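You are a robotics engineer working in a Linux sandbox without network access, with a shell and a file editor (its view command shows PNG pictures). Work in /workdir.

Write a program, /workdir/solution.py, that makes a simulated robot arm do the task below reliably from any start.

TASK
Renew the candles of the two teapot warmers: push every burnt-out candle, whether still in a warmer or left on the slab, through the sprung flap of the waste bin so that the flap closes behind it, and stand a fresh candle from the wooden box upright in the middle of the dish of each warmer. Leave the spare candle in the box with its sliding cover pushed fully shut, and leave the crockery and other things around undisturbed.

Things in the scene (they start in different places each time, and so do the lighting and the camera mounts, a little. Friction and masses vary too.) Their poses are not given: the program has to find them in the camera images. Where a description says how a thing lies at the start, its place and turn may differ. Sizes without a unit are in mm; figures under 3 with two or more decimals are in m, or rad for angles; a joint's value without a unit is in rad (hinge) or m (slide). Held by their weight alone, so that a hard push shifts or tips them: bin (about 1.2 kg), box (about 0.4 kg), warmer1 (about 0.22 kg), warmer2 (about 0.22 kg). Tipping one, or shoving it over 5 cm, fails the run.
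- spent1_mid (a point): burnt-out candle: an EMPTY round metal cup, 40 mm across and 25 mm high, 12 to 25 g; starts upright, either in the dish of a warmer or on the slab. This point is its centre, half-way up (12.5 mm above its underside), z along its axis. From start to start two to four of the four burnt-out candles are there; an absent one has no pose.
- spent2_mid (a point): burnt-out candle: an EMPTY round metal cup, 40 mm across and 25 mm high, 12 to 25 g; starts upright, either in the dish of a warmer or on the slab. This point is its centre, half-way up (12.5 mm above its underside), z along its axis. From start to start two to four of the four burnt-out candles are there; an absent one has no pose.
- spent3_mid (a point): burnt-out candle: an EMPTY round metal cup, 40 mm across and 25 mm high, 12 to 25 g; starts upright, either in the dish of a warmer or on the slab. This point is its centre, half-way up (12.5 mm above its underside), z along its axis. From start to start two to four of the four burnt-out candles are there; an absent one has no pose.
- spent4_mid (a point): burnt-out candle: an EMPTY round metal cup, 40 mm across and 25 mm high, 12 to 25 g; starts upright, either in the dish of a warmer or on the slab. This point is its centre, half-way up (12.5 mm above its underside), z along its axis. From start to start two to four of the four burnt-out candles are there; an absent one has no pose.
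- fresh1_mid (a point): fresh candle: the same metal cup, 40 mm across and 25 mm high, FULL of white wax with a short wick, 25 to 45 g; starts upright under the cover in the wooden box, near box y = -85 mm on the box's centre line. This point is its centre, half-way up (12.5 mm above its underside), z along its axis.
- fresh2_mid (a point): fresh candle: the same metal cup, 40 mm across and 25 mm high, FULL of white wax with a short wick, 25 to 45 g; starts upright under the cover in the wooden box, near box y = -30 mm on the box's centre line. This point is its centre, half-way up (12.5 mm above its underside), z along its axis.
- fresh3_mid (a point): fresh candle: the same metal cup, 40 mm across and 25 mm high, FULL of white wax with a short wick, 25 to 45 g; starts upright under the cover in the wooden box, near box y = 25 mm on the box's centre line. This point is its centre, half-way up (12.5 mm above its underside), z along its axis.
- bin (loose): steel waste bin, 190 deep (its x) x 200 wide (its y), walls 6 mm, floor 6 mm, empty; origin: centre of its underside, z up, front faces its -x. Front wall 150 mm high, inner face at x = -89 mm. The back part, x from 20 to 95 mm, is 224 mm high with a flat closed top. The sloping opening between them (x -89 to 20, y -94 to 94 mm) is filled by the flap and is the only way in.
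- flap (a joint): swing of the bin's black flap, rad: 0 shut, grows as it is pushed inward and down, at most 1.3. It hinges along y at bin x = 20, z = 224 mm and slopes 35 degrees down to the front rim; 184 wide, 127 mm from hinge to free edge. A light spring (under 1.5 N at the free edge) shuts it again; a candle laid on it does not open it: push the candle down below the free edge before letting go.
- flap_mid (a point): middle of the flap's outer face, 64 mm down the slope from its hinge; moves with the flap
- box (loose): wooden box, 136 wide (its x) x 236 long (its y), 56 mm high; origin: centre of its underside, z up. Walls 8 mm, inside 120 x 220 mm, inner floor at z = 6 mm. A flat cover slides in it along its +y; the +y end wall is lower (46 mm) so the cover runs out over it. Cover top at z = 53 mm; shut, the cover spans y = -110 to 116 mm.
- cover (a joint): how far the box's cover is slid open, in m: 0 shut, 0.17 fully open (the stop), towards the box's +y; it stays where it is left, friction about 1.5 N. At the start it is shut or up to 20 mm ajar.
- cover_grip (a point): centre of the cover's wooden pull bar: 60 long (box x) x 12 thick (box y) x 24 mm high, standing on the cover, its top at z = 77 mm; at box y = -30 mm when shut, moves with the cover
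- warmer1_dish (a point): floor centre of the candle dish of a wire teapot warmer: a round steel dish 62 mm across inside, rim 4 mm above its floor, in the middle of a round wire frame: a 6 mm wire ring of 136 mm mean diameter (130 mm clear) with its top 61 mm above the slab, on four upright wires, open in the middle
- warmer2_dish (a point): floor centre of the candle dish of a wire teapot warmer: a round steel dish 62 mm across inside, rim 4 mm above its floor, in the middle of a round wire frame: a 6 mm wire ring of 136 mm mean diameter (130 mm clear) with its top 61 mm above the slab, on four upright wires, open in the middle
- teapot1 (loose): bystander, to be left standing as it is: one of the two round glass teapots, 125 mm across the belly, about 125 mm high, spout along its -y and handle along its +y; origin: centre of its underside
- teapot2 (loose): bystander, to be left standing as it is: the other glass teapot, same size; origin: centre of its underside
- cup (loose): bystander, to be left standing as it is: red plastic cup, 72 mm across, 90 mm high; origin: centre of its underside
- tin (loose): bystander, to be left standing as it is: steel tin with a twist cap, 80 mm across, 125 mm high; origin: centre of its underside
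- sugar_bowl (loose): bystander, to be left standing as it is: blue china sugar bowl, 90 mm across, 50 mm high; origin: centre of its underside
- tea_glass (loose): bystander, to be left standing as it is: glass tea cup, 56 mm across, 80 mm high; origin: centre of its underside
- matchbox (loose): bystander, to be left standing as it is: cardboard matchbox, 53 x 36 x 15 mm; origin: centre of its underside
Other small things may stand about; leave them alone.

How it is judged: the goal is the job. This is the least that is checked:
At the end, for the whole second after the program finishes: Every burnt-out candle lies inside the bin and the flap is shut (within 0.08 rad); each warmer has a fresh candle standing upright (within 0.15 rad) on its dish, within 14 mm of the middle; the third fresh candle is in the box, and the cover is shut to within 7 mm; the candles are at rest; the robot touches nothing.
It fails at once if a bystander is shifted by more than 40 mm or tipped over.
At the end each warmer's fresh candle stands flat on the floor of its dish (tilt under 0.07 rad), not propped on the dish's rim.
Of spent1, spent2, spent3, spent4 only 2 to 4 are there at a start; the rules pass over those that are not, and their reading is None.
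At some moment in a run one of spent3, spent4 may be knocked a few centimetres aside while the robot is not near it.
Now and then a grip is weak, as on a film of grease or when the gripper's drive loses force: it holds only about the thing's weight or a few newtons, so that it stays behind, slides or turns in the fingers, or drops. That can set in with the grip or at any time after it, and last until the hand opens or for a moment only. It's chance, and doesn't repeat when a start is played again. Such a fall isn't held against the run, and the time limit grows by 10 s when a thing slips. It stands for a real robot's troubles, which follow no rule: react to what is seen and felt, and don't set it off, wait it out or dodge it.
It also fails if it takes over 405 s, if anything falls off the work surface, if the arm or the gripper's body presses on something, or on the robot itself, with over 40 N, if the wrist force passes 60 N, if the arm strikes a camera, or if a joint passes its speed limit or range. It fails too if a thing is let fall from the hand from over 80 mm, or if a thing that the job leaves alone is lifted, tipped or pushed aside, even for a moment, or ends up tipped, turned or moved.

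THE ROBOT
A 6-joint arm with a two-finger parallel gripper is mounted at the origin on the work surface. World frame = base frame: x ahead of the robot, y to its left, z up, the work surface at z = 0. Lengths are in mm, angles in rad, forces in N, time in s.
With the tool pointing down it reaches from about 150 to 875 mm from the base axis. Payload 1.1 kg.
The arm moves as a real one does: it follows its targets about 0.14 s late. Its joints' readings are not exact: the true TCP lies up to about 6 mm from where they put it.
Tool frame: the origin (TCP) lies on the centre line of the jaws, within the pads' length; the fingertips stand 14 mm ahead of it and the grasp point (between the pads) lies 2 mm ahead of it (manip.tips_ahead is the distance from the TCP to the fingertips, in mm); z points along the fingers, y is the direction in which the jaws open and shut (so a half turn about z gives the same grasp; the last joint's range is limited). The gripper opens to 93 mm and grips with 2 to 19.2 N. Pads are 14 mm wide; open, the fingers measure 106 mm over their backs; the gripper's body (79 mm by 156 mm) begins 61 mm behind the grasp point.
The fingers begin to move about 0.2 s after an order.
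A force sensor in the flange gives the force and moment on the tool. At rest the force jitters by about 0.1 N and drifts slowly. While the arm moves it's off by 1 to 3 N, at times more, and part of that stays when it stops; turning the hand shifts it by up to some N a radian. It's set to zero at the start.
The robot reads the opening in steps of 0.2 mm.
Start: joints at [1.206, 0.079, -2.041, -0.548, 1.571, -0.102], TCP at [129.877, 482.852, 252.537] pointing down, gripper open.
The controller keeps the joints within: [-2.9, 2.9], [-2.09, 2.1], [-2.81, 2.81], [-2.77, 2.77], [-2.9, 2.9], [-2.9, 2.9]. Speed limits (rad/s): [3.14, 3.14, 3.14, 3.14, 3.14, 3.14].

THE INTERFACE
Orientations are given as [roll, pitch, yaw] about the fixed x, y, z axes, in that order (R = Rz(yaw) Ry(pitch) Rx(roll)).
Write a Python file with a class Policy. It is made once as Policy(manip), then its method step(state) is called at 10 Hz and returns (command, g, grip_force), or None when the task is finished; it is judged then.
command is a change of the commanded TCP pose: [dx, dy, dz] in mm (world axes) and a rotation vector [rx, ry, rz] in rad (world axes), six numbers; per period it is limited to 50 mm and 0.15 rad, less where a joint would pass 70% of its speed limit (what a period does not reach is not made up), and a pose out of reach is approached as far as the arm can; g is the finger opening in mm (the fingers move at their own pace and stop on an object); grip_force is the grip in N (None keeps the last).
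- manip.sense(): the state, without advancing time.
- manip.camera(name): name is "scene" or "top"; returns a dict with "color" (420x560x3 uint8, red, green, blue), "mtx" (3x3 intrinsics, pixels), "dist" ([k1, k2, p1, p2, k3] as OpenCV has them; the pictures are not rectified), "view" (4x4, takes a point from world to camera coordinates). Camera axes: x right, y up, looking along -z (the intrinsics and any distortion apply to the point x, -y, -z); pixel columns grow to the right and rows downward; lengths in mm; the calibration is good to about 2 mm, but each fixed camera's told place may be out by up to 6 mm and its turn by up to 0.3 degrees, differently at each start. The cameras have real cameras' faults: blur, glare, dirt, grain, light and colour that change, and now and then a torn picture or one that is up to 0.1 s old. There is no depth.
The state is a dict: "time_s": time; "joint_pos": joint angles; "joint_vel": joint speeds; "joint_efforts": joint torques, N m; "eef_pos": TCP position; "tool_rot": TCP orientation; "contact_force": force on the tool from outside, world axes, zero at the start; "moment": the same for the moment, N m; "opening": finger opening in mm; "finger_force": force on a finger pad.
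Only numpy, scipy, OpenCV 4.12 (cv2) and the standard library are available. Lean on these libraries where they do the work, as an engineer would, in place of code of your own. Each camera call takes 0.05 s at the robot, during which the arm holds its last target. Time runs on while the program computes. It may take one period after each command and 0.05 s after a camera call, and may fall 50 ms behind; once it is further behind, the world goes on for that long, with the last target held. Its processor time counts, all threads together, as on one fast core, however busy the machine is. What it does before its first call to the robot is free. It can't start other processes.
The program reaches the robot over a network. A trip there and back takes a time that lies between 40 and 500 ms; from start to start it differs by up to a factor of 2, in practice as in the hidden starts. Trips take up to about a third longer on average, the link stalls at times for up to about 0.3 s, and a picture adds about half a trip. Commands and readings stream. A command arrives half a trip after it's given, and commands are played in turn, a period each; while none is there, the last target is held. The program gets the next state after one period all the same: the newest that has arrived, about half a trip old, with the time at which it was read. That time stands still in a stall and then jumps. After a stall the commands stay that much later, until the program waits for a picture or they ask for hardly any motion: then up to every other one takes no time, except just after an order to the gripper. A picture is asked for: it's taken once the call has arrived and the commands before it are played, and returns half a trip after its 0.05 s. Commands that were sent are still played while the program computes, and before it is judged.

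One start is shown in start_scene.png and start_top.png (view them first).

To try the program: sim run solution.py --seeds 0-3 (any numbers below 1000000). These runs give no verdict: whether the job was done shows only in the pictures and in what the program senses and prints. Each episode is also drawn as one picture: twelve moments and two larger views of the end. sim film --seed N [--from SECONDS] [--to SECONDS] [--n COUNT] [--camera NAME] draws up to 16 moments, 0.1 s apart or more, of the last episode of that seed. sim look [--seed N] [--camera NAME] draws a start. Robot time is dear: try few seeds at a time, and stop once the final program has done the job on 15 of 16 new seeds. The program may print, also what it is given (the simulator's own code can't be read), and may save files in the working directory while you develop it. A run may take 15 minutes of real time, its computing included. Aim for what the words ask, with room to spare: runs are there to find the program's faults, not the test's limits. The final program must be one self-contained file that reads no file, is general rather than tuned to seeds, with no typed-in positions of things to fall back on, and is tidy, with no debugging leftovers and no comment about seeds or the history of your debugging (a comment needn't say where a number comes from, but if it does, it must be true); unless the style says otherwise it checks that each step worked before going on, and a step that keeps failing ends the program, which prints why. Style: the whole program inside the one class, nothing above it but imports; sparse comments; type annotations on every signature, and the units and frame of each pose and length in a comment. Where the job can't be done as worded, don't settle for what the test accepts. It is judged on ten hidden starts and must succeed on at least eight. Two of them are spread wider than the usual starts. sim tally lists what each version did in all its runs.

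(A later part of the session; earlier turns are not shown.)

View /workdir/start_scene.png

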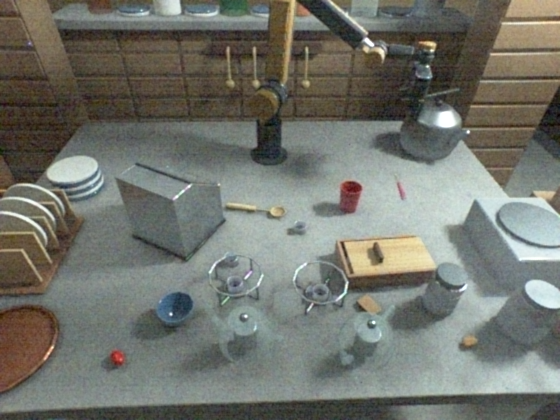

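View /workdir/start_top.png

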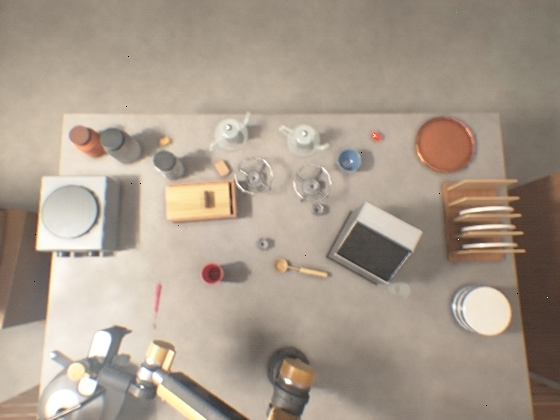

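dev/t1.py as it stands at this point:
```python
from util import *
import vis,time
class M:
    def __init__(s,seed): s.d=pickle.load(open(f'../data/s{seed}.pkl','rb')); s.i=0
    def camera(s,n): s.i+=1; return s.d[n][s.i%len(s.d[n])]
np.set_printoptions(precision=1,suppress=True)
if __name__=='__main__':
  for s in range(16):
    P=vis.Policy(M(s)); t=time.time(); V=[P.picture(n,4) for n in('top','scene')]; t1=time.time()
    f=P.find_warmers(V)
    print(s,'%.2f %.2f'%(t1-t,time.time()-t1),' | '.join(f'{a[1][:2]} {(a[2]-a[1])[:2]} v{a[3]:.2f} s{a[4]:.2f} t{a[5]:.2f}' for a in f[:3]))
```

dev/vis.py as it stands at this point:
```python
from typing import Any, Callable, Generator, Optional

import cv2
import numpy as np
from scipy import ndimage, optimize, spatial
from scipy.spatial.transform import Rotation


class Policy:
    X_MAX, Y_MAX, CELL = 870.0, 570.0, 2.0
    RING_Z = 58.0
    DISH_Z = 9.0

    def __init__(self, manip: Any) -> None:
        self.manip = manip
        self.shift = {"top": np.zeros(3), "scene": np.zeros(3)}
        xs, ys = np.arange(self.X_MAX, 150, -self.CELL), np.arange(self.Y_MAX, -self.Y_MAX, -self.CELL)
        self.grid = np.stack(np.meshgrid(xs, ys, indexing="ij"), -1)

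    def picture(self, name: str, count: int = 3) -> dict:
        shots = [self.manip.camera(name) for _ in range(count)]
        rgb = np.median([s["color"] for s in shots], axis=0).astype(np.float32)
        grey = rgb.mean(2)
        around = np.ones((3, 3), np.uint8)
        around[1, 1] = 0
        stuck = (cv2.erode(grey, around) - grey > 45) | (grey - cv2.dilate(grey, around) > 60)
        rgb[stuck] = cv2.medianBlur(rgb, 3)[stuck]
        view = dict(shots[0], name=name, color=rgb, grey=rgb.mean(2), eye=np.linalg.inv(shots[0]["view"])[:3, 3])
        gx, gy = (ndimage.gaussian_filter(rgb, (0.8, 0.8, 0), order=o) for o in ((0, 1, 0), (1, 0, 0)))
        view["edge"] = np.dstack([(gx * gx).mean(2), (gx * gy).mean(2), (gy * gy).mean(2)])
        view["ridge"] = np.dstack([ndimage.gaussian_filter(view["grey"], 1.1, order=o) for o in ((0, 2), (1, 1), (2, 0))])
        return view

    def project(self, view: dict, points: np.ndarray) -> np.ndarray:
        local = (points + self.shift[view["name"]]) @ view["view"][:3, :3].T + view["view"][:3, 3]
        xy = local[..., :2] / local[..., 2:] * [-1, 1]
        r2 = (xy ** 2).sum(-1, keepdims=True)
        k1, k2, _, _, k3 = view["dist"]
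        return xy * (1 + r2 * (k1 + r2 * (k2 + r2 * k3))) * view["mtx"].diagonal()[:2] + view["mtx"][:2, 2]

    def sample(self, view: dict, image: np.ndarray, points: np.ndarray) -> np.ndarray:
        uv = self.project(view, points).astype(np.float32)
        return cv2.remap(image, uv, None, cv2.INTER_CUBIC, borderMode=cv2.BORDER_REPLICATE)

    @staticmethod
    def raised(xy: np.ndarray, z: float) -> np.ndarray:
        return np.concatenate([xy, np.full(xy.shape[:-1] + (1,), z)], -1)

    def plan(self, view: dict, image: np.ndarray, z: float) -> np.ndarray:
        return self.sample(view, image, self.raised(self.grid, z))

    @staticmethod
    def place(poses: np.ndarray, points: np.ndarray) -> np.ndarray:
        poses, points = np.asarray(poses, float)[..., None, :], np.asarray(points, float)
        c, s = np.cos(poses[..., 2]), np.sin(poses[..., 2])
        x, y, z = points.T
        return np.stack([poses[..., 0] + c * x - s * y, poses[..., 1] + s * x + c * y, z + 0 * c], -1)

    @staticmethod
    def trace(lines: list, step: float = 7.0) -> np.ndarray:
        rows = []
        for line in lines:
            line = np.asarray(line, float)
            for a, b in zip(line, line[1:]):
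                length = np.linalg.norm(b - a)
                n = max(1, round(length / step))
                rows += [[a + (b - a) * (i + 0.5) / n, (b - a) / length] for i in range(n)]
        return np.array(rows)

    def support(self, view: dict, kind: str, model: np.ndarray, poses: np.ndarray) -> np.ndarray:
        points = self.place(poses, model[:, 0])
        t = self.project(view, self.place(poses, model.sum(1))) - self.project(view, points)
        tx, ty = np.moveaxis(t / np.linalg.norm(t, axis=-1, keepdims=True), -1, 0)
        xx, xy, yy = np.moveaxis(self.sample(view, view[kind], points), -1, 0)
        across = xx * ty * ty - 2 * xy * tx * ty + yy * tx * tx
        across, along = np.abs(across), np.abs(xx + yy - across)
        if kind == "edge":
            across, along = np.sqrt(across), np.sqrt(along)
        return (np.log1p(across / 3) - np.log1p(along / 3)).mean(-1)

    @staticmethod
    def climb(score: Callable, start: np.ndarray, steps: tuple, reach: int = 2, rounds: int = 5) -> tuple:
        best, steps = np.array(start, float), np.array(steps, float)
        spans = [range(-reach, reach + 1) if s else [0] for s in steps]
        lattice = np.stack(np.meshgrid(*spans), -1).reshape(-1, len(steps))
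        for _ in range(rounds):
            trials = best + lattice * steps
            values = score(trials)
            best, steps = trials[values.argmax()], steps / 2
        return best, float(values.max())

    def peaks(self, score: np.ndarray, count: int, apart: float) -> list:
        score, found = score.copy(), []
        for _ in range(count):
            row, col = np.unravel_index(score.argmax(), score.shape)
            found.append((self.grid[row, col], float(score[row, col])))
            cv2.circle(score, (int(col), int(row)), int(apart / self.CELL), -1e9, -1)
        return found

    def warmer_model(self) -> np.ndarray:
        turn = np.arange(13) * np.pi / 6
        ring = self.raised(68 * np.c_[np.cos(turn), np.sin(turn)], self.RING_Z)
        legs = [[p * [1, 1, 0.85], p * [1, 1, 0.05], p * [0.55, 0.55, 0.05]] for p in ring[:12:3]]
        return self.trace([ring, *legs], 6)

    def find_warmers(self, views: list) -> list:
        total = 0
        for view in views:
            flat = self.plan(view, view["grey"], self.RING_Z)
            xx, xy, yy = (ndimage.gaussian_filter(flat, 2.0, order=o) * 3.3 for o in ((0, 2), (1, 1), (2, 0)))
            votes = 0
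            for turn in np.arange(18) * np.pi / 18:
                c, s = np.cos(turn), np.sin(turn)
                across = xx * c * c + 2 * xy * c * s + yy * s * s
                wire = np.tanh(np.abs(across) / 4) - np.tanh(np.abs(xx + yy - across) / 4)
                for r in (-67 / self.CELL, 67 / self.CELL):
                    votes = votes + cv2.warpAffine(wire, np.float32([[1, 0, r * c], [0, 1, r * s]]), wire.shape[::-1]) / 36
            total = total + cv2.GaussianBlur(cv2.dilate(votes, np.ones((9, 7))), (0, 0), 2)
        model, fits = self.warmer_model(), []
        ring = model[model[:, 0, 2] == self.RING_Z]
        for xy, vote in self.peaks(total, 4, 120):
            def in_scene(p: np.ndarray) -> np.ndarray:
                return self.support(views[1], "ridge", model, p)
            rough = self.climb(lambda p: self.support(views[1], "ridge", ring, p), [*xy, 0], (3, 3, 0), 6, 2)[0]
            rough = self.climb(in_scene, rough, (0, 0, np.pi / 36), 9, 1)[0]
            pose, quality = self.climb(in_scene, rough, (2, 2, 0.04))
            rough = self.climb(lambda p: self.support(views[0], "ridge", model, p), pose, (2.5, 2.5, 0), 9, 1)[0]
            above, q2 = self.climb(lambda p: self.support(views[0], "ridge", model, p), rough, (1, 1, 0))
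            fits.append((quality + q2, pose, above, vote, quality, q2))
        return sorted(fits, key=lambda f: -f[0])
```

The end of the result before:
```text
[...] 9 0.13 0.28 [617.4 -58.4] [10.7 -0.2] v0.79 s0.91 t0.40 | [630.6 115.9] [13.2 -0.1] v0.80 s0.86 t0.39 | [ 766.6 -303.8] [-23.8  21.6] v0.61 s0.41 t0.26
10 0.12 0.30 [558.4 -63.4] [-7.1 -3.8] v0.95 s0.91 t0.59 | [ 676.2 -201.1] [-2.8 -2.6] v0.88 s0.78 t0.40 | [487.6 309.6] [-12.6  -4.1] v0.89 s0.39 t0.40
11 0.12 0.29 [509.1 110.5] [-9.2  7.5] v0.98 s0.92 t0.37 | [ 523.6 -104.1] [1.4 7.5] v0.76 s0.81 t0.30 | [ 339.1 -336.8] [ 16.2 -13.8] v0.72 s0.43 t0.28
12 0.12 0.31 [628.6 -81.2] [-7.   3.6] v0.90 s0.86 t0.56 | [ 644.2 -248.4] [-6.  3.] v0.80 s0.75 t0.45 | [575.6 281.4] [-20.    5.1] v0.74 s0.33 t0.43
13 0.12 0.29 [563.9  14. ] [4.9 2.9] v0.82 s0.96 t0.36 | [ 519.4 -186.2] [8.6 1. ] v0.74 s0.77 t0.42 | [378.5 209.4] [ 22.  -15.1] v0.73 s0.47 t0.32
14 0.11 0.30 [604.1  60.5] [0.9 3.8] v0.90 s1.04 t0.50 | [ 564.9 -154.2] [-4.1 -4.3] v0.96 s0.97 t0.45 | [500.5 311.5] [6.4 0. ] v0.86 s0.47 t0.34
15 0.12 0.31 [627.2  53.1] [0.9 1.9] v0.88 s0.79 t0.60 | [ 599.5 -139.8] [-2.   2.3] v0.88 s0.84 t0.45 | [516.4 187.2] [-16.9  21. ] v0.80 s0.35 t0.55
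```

```bash
cd /workdir/dev; python3 - <<'E'
s=open('vis.py').read()
s=s[:s.index("    def find_warmers")]
s+='''    def find_warmers(self, views: list) -> list:
        total = 0
        for view in views:
            flat = self.plan(view, view["grey"], self.RING_Z)
            xx, xy, yy = (ndimage.gaussian_filter(flat, 2.0, order=o) for o in ((0, 2), (1, 1), (2, 0)))
            votes = 0
            for turn in np.arange(18) * np.pi / 18:
                c, s = np.cos(turn), np.sin(turn)
                across = xx * c * c + 2 * xy * c * s + yy * s * s
                wire = np.tanh(np.abs(across)) - np.tanh(np.abs(xx + yy - across))
                for r in (-67 / self.CELL, 67 / self.CELL):
                    votes = votes + cv2.warpAffine(wire, np.float32([[1, 0, r * c], [0, 1, r * s]]), wire.shape[::-1])
            total = total + cv2.GaussianBlur(cv2.dilate(votes, np.ones((9, 7))), (0, 0), 2)
        total[(self.gap(self.grid, self.box, 68, 118) < 55) | (self.gap(self.grid, self.bin, 95, 100) < 55)] = -1e9
        fits = [self.fit_warmer(views[1], xy) for xy, _ in self.peaks(total, 5, 100)]
        return sorted(fits, key=lambda fit: -fit[1])

    def fit_warmer(self, view: dict, xy: np.ndarray) -> tuple:
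        model = self.warmer_model()
        ring = model[model[:, 0, 2] == self.RING_Z]
        pose = self.climb(lambda p: self.support(view, "ridge", ring, p), [*xy, 0], (3, 3, 0), 6, 2)[0]
        pose = self.climb(lambda p: self.support(view, "ridge", model, p), pose, (0, 0, np.pi / 36), 9, 1)[0]
        return self.climb(lambda p: self.support(view, "ridge", model, p), pose, (2, 2, 0.04))

    @staticmethod
    def local(pose: np.ndarray, xy: np.ndarray) -> np.ndarray:
        c, s = np.cos(pose[2]), np.sin(pose[2])
        return (xy - pose[:2]) @ np.array([[c, -s], [s, c]])

    def gap(self, xy: np.ndarray, pose: np.ndarray, half_x: float, half_y: float) -> np.ndarray:
        beyond = np.abs(self.local(pose, xy)) - [half_x, half_y]
        return np.linalg.norm(np.maximum(beyond, 0), axis=-1) + np.minimum(beyond.max(-1), 0)

    def find_rectangle(self, image: np.ndarray, half_x: float, half_y: float) -> np.ndarray:
        small = cv2.resize(image, None, fx=1 / 3, fy=1 / 3, interpolation=cv2.INTER_AREA)
        offsets = np.stack(np.mgrid[-28:29, -28:29], -1) * -3 * self.CELL
        best = (-np.inf, None)
        for yaw in np.arange(-18, 18) * np.pi / 36:
            gap = self.gap(offsets, np.array([0, 0, yaw]), half_x, half_y)
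            inside, outside = gap < 0, (gap > 0) & (gap < 20)
            score = cv2.filter2D(small, -1, inside / inside.sum() - outside / outside.sum())
            _, value, _, (col, row) = cv2.minMaxLoc(score)
            if value > best[0]:
                best = (value, np.r_[self.grid[3 * row + 1, 3 * col + 1], yaw])
        return best[1]

    def facing(self, view: dict, model: np.ndarray, pose: np.ndarray) -> np.ndarray:
        eye = np.r_[self.local(pose, view["eye"][:2]), view["eye"][2]]
        faces = spatial.ConvexHull(model[:, 0]).equations
        nearer = model[:, 0] + 0.02 * (eye - model[:, 0])
        return model[(nearer @ faces[:, :3].T + faces[:, 3]).max(1) > 0.5]

    def fit_solid(self, views: list, model: np.ndarray, pose: np.ndarray, reach: int = 4) -> tuple:
        seen = [self.facing(view, model, pose) for view in views]
        def score(poses: np.ndarray) -> np.ndarray:
            return np.mean([self.support(v, "edge", m, poses) for v, m in zip(views, seen)], 0)
        pose = self.climb(score, pose, (5, 5, 0.04), reach, 1)[0]
        return self.climb(score, pose, (2.5, 2.5, 0.02), 2, 4)

    @staticmethod
    def prism(profile: list, half_y: float) -> list:
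        sides = [[(x, y, z) for x, z in profile + profile[:1]] for y in (-half_y, half_y)]
        return sides + [[(x, -half_y, z), (x, half_y, z)] for x, z in profile]

    def bin_model(self) -> np.ndarray:
        return self.trace(self.prism([(-95, 0), (95, 0), (95, 224), (20, 224), (-95, 148)], 100), 10)

    def box_model(self) -> np.ndarray:
        walls = [[(x, 118, 0), (x, -118, 0), (x, -118, 56), (x, 118, 56), (x, 118, 0)] for x in (-68, 68)]
        return self.trace(walls + [[(-68, -118, z), (68, -118, z)] for z in (0, 56)], 8)

    @staticmethod
    def wood(view: dict) -> np.ndarray:
        r, g, b = np.moveaxis(cv2.GaussianBlur(view["color"], (0, 0), 0.7) + 10, -1, 0)
        warm, red = np.log(r / b), np.log(r / g)
        warm, red = warm - np.median(warm[150:330, 150:420]), red - np.median(red[150:330, 150:420])
        return np.clip(warm / 0.35, 0, 1) * np.clip((0.8 - red) / 0.2, 0, 1)

    def find_bin(self, views: list) -> tuple:
        dark = -np.log(cv2.GaussianBlur(views[0]["grey"], (0, 0), 1) + 20)
        flap = self.find_rectangle(self.plan(views[0], dark, 187), 58, 92)
        starts = [np.r_[self.place(flap + [0, 0, turn], [(32, 0, 0)])[0, :2], flap[2] + turn] for turn in (0, np.pi)]
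        return max((self.fit_solid(views, self.bin_model(), start) for start in starts), key=lambda fit: fit[1])

    def find_box(self, views: list) -> tuple:
        wood = sum(self.plan(view, self.wood(view), 50) for view in views)
        return self.fit_solid(views, self.box_model(), self.find_rectangle(wood, 68, 120))
'''
open('vis.py','w').write(s)
E
cat > t2.py <<'E'
from t1 import *
ims=[]
for s in range(16):
    P=vis.Policy(M(s)); t=time.time(); V=[P.picture(n,4) for n in('top','scene')]; t1=time.time()
    P.bin,qb=P.find_bin(V); P.box,qx=P.find_box(V)
    f=P.find_warmers(V); t2=time.time()
    W=np.array([a[0] for a in f[:2]]); m=P.warmer_model()
    sh,q=P.climb(lambda p:sum(P.support(V[0],'ridge',m,w+p) for w in W),[0,0,0],(2.5,2.5,0),10,1)
    sh,q=P.climb(lambda p:sum(P.support(V[0],'ridge',m,w+p) for w in W),sh,(1,1,0))
    P.shift['top']=sh
    out=[]
    for w in W: out.append((P.climb(lambda p:P.support(V[0],'ridge',m,p),w,(1,1,0))[0]-w)[:2])
    r={}
    for k,md,p in(('bin',P.bin_model(),P.bin),('box',P.box_model(),P.box)):
        a=P.fit_solid(V[:1],md,p);b=P.fit_solid(V[1:],md,p);c=P.fit_solid(V,md,p); r[k]=(a,b,c)
        out.append(f'{k} {c[0]*[1,1,57.3]} {(a[0]-b[0])*[1,1,57.3]} {a[1]:.2f} {b[1]:.2f}')
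    print(s,'%.1f'%(t2-t1),np.round([a[1]*10 for a in f[:3]],1),sh[:2],*out)
    for i,v in enumerate(V):
        o=np.array([120,110]) if i==0 else np.array([60,140])
        im=cv2.resize(v['color'][o[1]:o[1]+190,o[0]:o[0]+400],None,fx=2.5,fy=2.5,interpolation=cv2.INTER_CUBIC)
        for md,p in[(P.facing(v,P.bin_model(),P.bin),r['bin'][2][0]),(P.facing(v,P.box_model(),P.box),r['box'][2][0]),(m,W[0]),(m,W[1])]:
            for q in (P.project(v,P.place(p,md[:,0]))-o+.5)*2.5-.5: cv2.circle(im,tuple(np.round(q).astype(int)),1,(255,0,255),-1)
        ims.append(im)
for k in range(4): save(f'o{k}',grid(ims[8*k:8*k+8],2))
E
OMP_NUM_THREADS=1 python3 t2.py
```

View /workdir/pics/o2.png

```text
0 0.8 [9.7 8.8 2.7] [13.9  2.3] [ 1.9 -0.1] [-0.5 -0.1] bin [676.7 271.8 181.4] [-26.2  10.6 -13.5] 0.31 0.22 box [ 827.3 -581.2 -110.8] [-20.3 -16.9 -13.3] 0.20 0.24
1 0.8 [8.4 7.9 4.1] [-12.3  10.8] [ 3.6 -0.2] [-1.5 -0.1] bin [ 406.6 -411.8  -18.6] [ 5.6 -5.9  1.7] 1.15 1.06 box [ 828.  -587.6 -102.8] [-40.6 -13.4 -10.9] 0.37 0.26
2 0.8 [8.4 8.  3.6] [ 5.6 -3.5] [2.4 1.8] [-1.3  0.2] bin [ 460.3 -580.1  -93.9] [  3.8 -17.8   3.6] 0.05 0.26 box [480.2 307.3  -6. ] [ 6.9 15.9 -1.1] 1.09 1.51
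3 0.7 [10.7  9.9  4.5] [-2.4 -4. ] [-1.2  0.6] [ 0.1 -0.1] bin [ 489.  -322.9  -32.6] [ 4.4 -0.9 -0.4] 0.98 1.03 box [ 826.8 -581.   -92.3] [-31.9  19.7   5.4] 0.27 0.34
4 0.8 [9.6 8.4 3.4] [-1.1  1.5] [0.1 0.6] [ 0.7 -2. ] bin [754.2 497.9  -1.7] [-10.  -22.8   0. ] 0.34 0.35 box [493.5 171.1  -4. ] [12.2 -3.1 -1.3] 1.10 1.54
5 0.7 [9.4 8.3 5. ] [-1.6  5.2] [2. 1.] [-1.6  0.6] bin [ 445.7 -401.9  -42.4] [-3.8  3.4 -1. ] 1.09 1.02 box [ 829.9 -578.4  -86.7] [-31.9 -10.6  11. ] 0.25 0.26
6 0.8 [9.3 7.4 4.2] [-0.2 -0.1] [-1.4 -2.5] [-0.7  0.8] bin [ 461.5 -425.9  -38.4] [ 4.1 -4.4 -0.4] 1.06 1.05 box [ 839.2 -587.2 -107.3] [-19.4   9.7   3. ] 0.24 0.28
7 0.7 [8.6 8.6 2.7] [ 2.9 -3.4] [0.1 0. ] [-0.2  0.4] bin [759.3 532.1  -2. ] [-10.3 -38.8  -6.7] 0.20 0.36 box [474.9 304.9   4.7] [-7.2  5.9  0.6] 1.13 1.13
8 0.8 [10.7  8.4  5.5] [-5.8 -0.4] [-0.4 -2.6] [-1.  1.] bin [ 486.5 -371.1  -24.9] [ 4.1 -6.2  2.4] 1.07 1.01 box [ 838.3 -594.8  -92.3] [  4.1   9.1 -17.6] 0.23 0.32
9 0.7 [9.1 8.6 4.1] [11.9 -0.4] [-1.2  0.2] [2.4 0.6] bin [ 575.6 -266.3  -25. ] [-4.1 -6.9  0.4] 1.11 1.29 box [ 820.8 -586.6 -100.5] [-35.9   7.5   1.7] 0.26 0.32
10 0.8 [9.1 7.8 3.9] [-6.2 -4.4] [-1.1  0.1] [3.1 1.7] bin [765.8 532.7  -1.6] [ 4.4 -9.1 -1.9] 0.27 0.35 box [ 832.1 -576.2  -97.9] [-23.1  22.8   8. ] 0.30 0.29
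11 0.7 [9.2 8.1 4.1] [0.1 6.6] [-0.1  0. ] [1.2 0.9] bin [ 408.2 -316.4  -50. ] [ -8.4 -10.   -1.3] 1.11 1.03 box [ 829.6 -589.1 -105.2] [-22.5   6.2  -9.6] 0.23 0.30
12 0.8 [8.6 7.5 2.9] [-6.8  3.4] [-0.2  0.3] [ 0.8 -0.4] bin [ 445.6 -372.4  -45.6] [-10.3  -5.    0. ] 1.18 1.11 box [575.8 340.8  -5.9] [ 4.4 18.8 -1. ] 1.28 0.84
13 0.7 [9.6 7.7 5.1] [8.1 1.8] [-3.2  1.2] [ 0.5 -0.8] bin [ 505.2 -407.2  -43. ] [-10.3  -4.4  -0.3] 1.00 1.15 box [391.4 256.7  -8.3] [-1.9 -0.6 -1.1] 1.08 1.38
14 0.8 [10.4  9.7  3. ] [-1.6  3.1] [2.5 0.7] [-2.  -0.4] bin [ 509.  -381.8  -21.1] [-1.9 -9.4 -0.1] 0.99 0.99 box [507.  394.1   3.4] [ 0.6 20.   0.3] 1.29 1.03
15 0.8 [8.4 7.9 3.2] [-0.3  2.1] [-1.7  0.2] [ 1.4 -0.2] bin [518.  578.1  89.3] [-12.5 -12.5  -2.7] 0.25 0.24 box [510.1 262.9  -2.1] [-2.5  5.3 -0.4] 1.30 1.05
```

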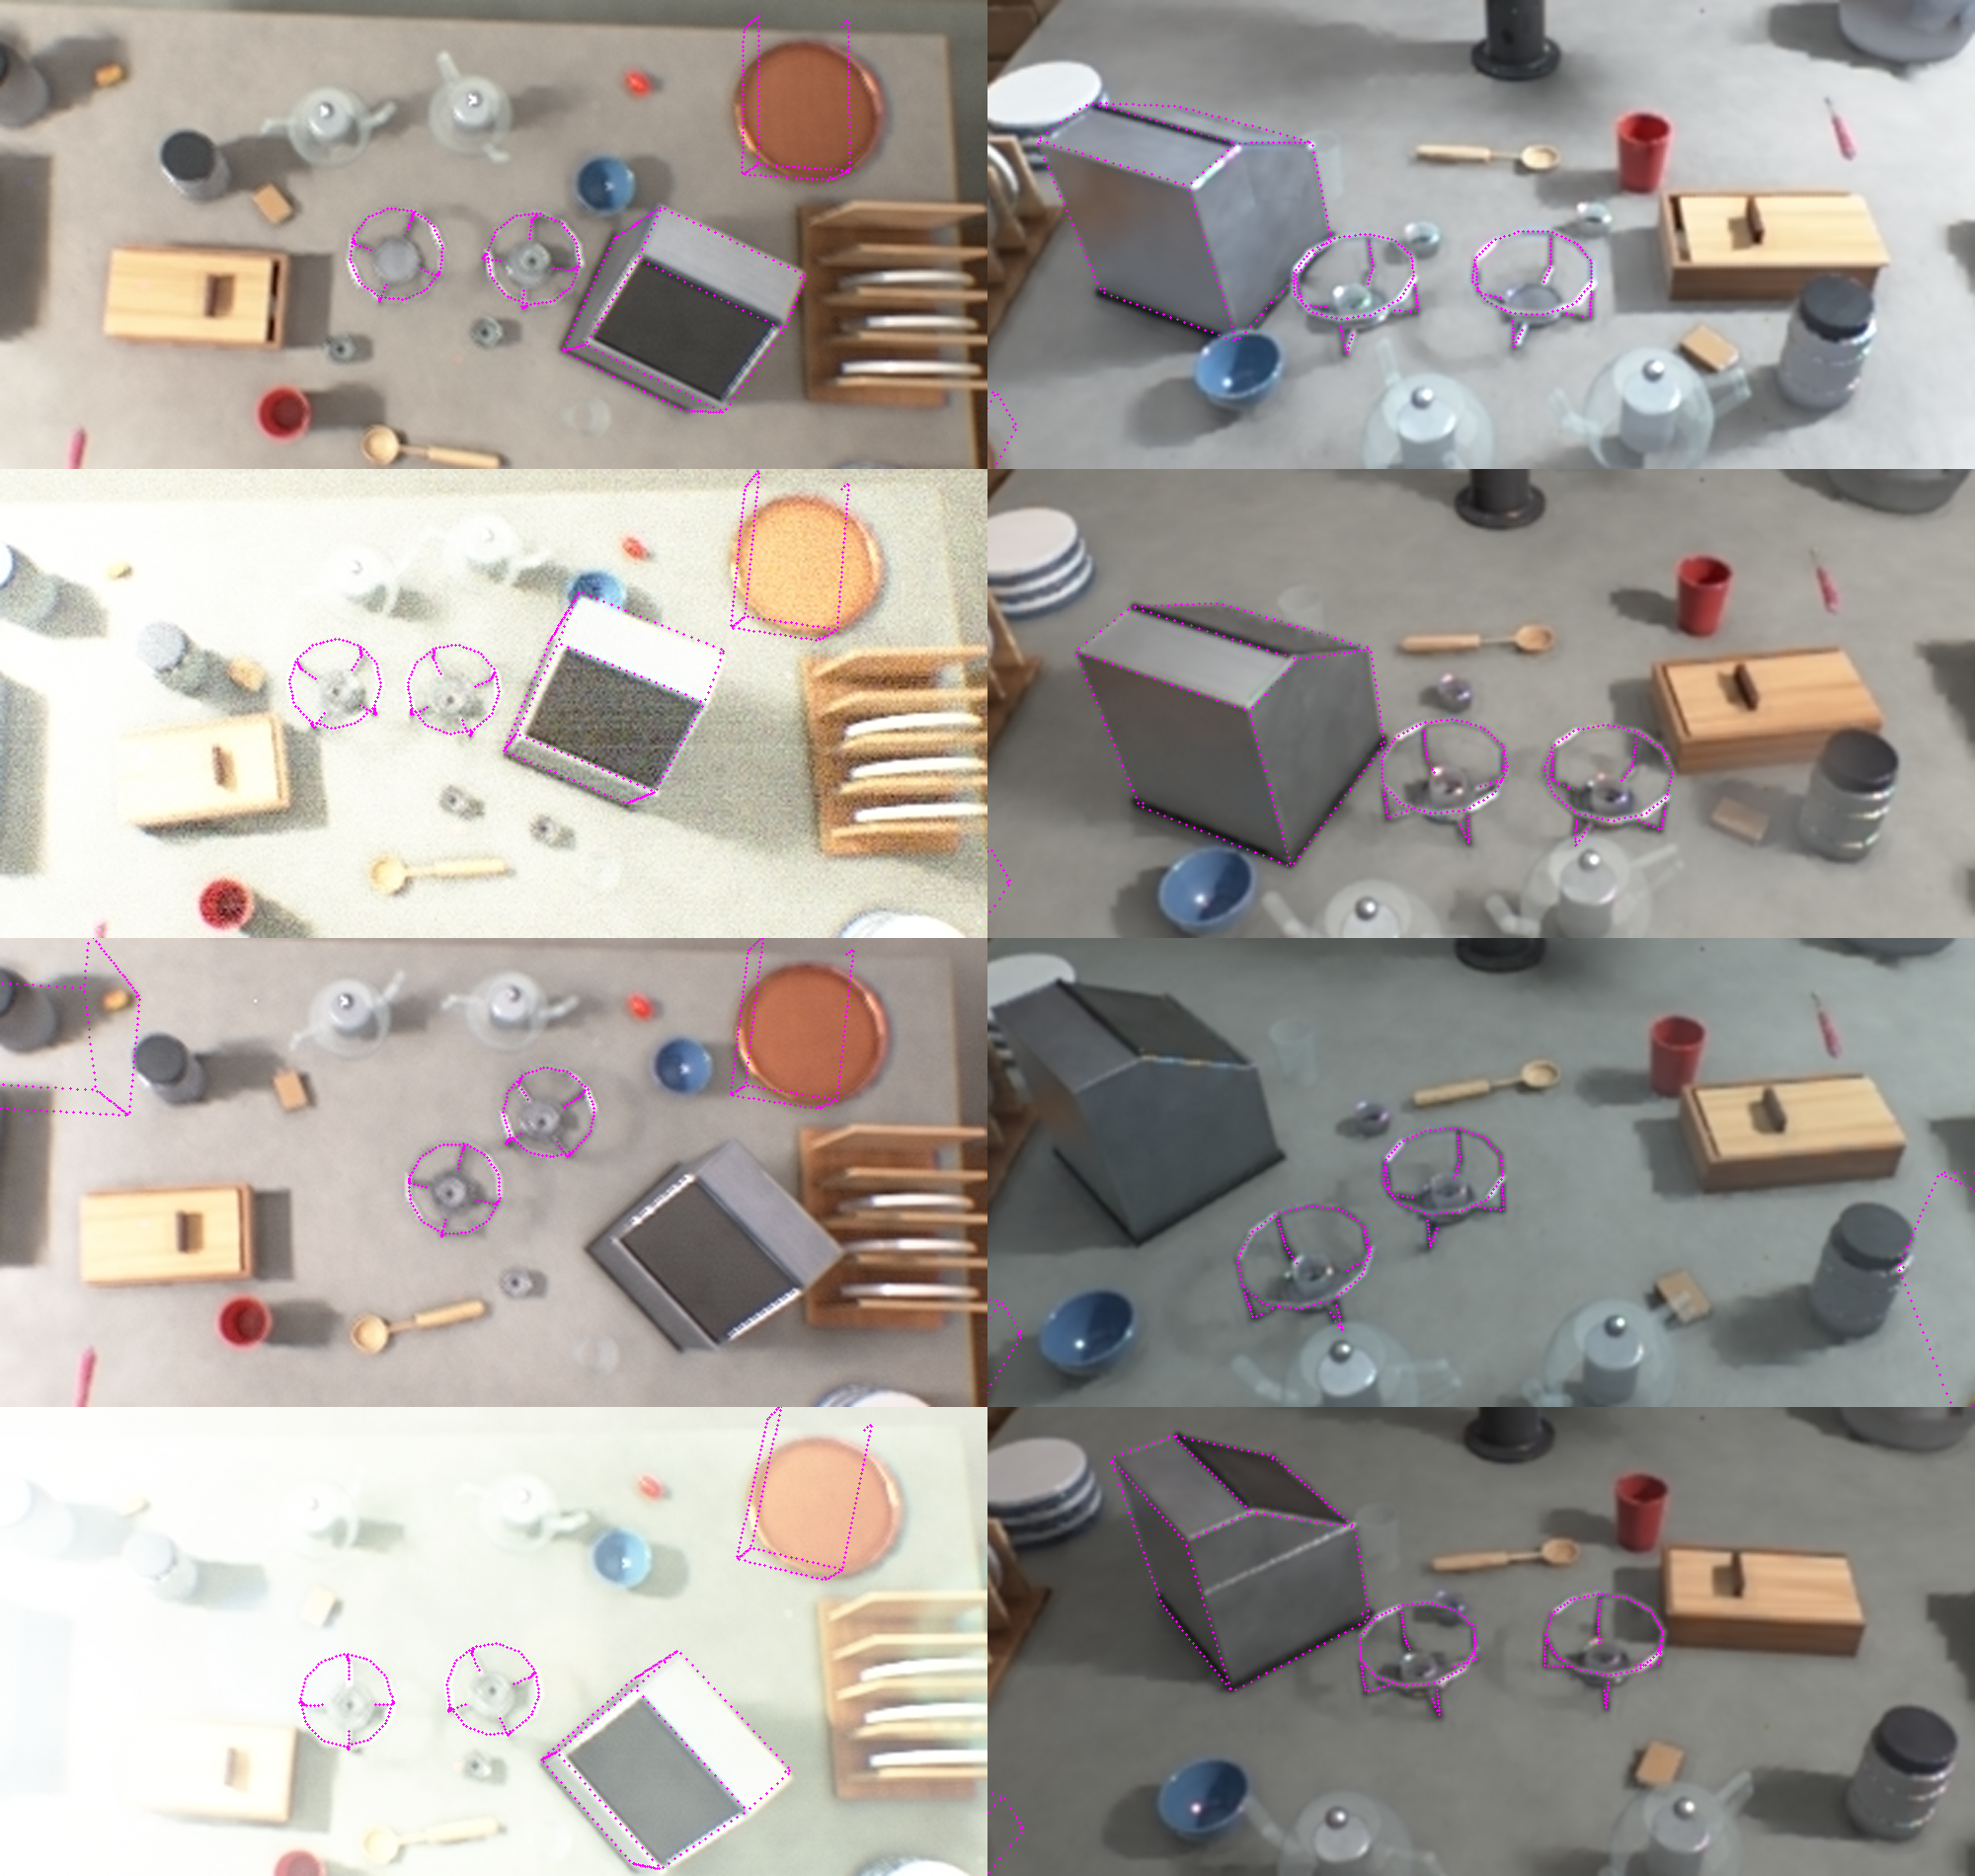

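```bash
cd /workdir/dev; python3 - <<'E'
s=open('vis.py').read()
a=s.index("    def find_rectangle"); b=s.index("    def facing")
s=s[:a]+'''    def find_rectangles(self, image: np.ndarray, half_x: float, half_y: float) -> list:
        small = cv2.resize(image, None, fx=1 / 3, fy=1 / 3, interpolation=cv2.INTER_AREA)
        offsets = np.stack(np.mgrid[-28:29, -28:29], -1) * -3 * self.CELL
        yaws, scores = np.arange(-18, 18) * np.pi / 36, []
        for yaw in yaws:
            gap = self.gap(offsets, np.array([0, 0, yaw]), half_x, half_y)
            inside, outside = gap < 0, (gap > 0) & (gap < 20)
            scores.append(cv2.filter2D(small, -1, inside / inside.sum() - outside / outside.sum()))
        score = cv2.resize(np.max(scores, 0), image.shape[::-1], interpolation=cv2.INTER_CUBIC)
        score[np.linalg.norm(self.grid, axis=-1) > 800] = -1e9
        turns = yaws[np.argmax(scores, 0)]
        return [np.r_[xy, turns[tuple(self.cell(xy) // 3)]] for xy, _ in self.peaks(score, 2, 150)]

    def cell(self, xy: np.ndarray) -> np.ndarray:
        return np.round((self.grid[0, 0] - xy) / self.CELL).astype(int)

'''+s[b:]
a=s.index("    def find_bin")
s=s[:a]+'''    def find_bin(self, views: list) -> tuple:
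        dark = -np.log(cv2.GaussianBlur(views[0]["grey"], (0, 0), 1) + 20)
        flaps = self.find_rectangles(self.plan(views[0], dark, 187), 58, 92)
        starts = [np.r_[self.place(flap, [(32, 0, 0)])[0, :2], flap[2]] for f in flaps for flap in (f, f + [0, 0, np.pi])]
        return max((self.fit_solid(views, self.bin_model(), start) for start in starts), key=lambda fit: fit[1])

    def find_box(self, views: list) -> tuple:
        wood = sum(self.plan(view, self.wood(view), 50) for view in views)
        starts = [start + [0, 0, turn] for start in self.find_rectangles(wood, 68, 120) for turn in (0, np.pi)]
        return max((self.fit_solid(views, self.box_model(), start) for start in starts), key=lambda fit: fit[1])
'''
open('vis.py','w').write(s)
E
OMP_NUM_THREADS=1 python3 t2.py
```

View /workdir/pics/o3.png

```text
0 1.1 [9.7 8.8 3.3] [13.9  2.3] [ 1.9 -0.1] [-0.5 -0.1] bin [ 539.1 -383.8  -51.3] [-5.   0.9  0.7] 1.19 1.09 box [553.6 260.3   3.2] [11.2 21.9  0.6] 0.94 1.52
1 1.2 [8.4 7.9 2.8] [-12.3  10.8] [ 3.6 -0.2] [-1.5 -0.1] bin [ 406.8 -412.3  -18.4] [ 5.  -7.2  2. ] 1.15 1.06 box [398.2 312.3  -0.6] [5.  7.8 0.3] 1.37 0.97
2 1.2 [8.4 8.  3.6] [ 5.6 -3.5] [2.4 1.8] [-1.3  0.2] bin [177.9 584.4  -1. ] [ 7.2 -4.7  5.9] 0.17 0.15 box [479.4 307.2  -6. ] [ 6.6 16.2 -1.1] 1.09 1.51
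3 1.3 [10.7  9.9  3. ] [-2.4 -4. ] [-1.2  0.6] [ 0.1 -0.1] bin [ 488.8 -323.1  -32.4] [-0.6 -9.1  0.6] 1.00 1.03 box [483.  281.4  -4.7] [ 7.8  3.4 -1.1] 1.21 1.43
4 1.2 [9.6 8.4 2.8] [-1.1  1.5] [0.1 0.6] [ 0.7 -2. ] bin [ 478.2 -392.4   41.3] [-4.4 -7.2 -0.6] 0.57 0.59 box [493.4 170.9  -4. ] [11.9 -2.8 -1.7] 1.10 1.54
5 1.3 [9.4 8.3 5. ] [-1.6  5.2] [2. 1.] [-1.6  0.6] bin [ 445.7 -401.7  -42.4] [-3.1  3.4 -1.4] 1.09 1.02 box [464.8 388.1 -97. ] [-3.1 -0.9  1.1] 0.52 0.41
6 1.3 [9.3 7.4 2.9] [-0.2 -0.1] [-1.4 -2.5] [-0.7  0.8] bin [ 461.3 -426.1  -38.4] [ 2.8 -4.7 -0.1] 1.06 1.05 box [466.4 311.8 178.7] [ 8.1 -2.8  0. ] 0.91 1.16
7 1.1 [8.6 8.6 2.6] [ 2.9 -3.4] [0.1 0. ] [-0.2  0.4] bin [ 439.8 -429.2   48.7] [ 7.5  4.1 -1.1] 0.64 0.50 box [474.4 305.3   4.6] [-7.5  5.9  1. ] 1.13 1.13
8 1.1 [10.7  8.4  3. ] [-5.8 -0.4] [-0.4 -2.6] [-1.  1.] bin [ 486.4 -371.6  -24.7] [ 6.2 -6.9  0.9] 1.08 1.01 box [510.9 289.7  -2.4] [ 5.   1.2 -0.6] 1.20 1.38
9 1.1 [9.1 8.6 4.5] [11.9 -0.4] [-1.2  0.2] [2.4 0.6] bin [ 575.8 -266.5  -24.9] [-4.1 -6.9  0.4] 1.11 1.29 box [562.8 278.9 -85. ] [-16.9   0.    3. ] 0.69 0.48
10 1.0 [9.1 7.8 4. ] [-6.2 -4.4] [-1.1  0.1] [3.1 1.7] bin [ 476.4 -404.6   42.6] [ 1.2 -9.4  0.4] 0.65 0.53 box [475.4 351.5   4.7] [10.   0.  -1.6] 1.15 1.29
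11 1.0 [9.2 8.1 2.3] [0.1 6.6] [-0.1  0. ] [1.2 0.9] bin [ 408.3 -316.   -49.9] [-8.1 -9.7 -1.3] 1.11 1.03 box [474.2 307.8  -6.6] [-27.8   2.5   0.1] 0.21 0.66
12 1.3 [8.6 7.5 2.9] [-6.8  3.4] [-0.2  0.3] [ 0.8 -0.4] bin [ 448.3 -370.1  -45.6] [-9.7 -5.  -0. ] 1.18 1.11 box [575.6 340.9  -5.9] [ 4.1 18.8 -1.1] 1.27 0.83
13 1.2 [9.6 7.7 5.1] [8.1 1.8] [-3.2  1.2] [ 0.5 -0.8] bin [ 507.9 -410.3  -41.7] [-10.3  -4.4  -0.3] 1.00 1.15 box [391.2 256.8  -8.1] [-1.9 -0.9 -1.1] 1.08 1.38
14 1.2 [10.4  9.7  3. ] [-1.6  3.1] [2.5 0.7] [-2.  -0.4] bin [ 508.9 -381.6  -21.3] [ -1.9 -10.   -0.1] 0.99 0.99 box [507.  394.6   3.6] [ 0.  20.3  0.3] 1.29 1.03
15 1.1 [8.4 7.9 3.2] [-0.3  2.1] [-1.7  0.2] [ 1.4 -0.2] bin [ 511.5 -371.   -50.4] [-4.4 -4.4  0.1] 1.11 0.86 box [509.9 263.1  -2.1] [-2.2  5.  -0.7] 1.30 1.05
```

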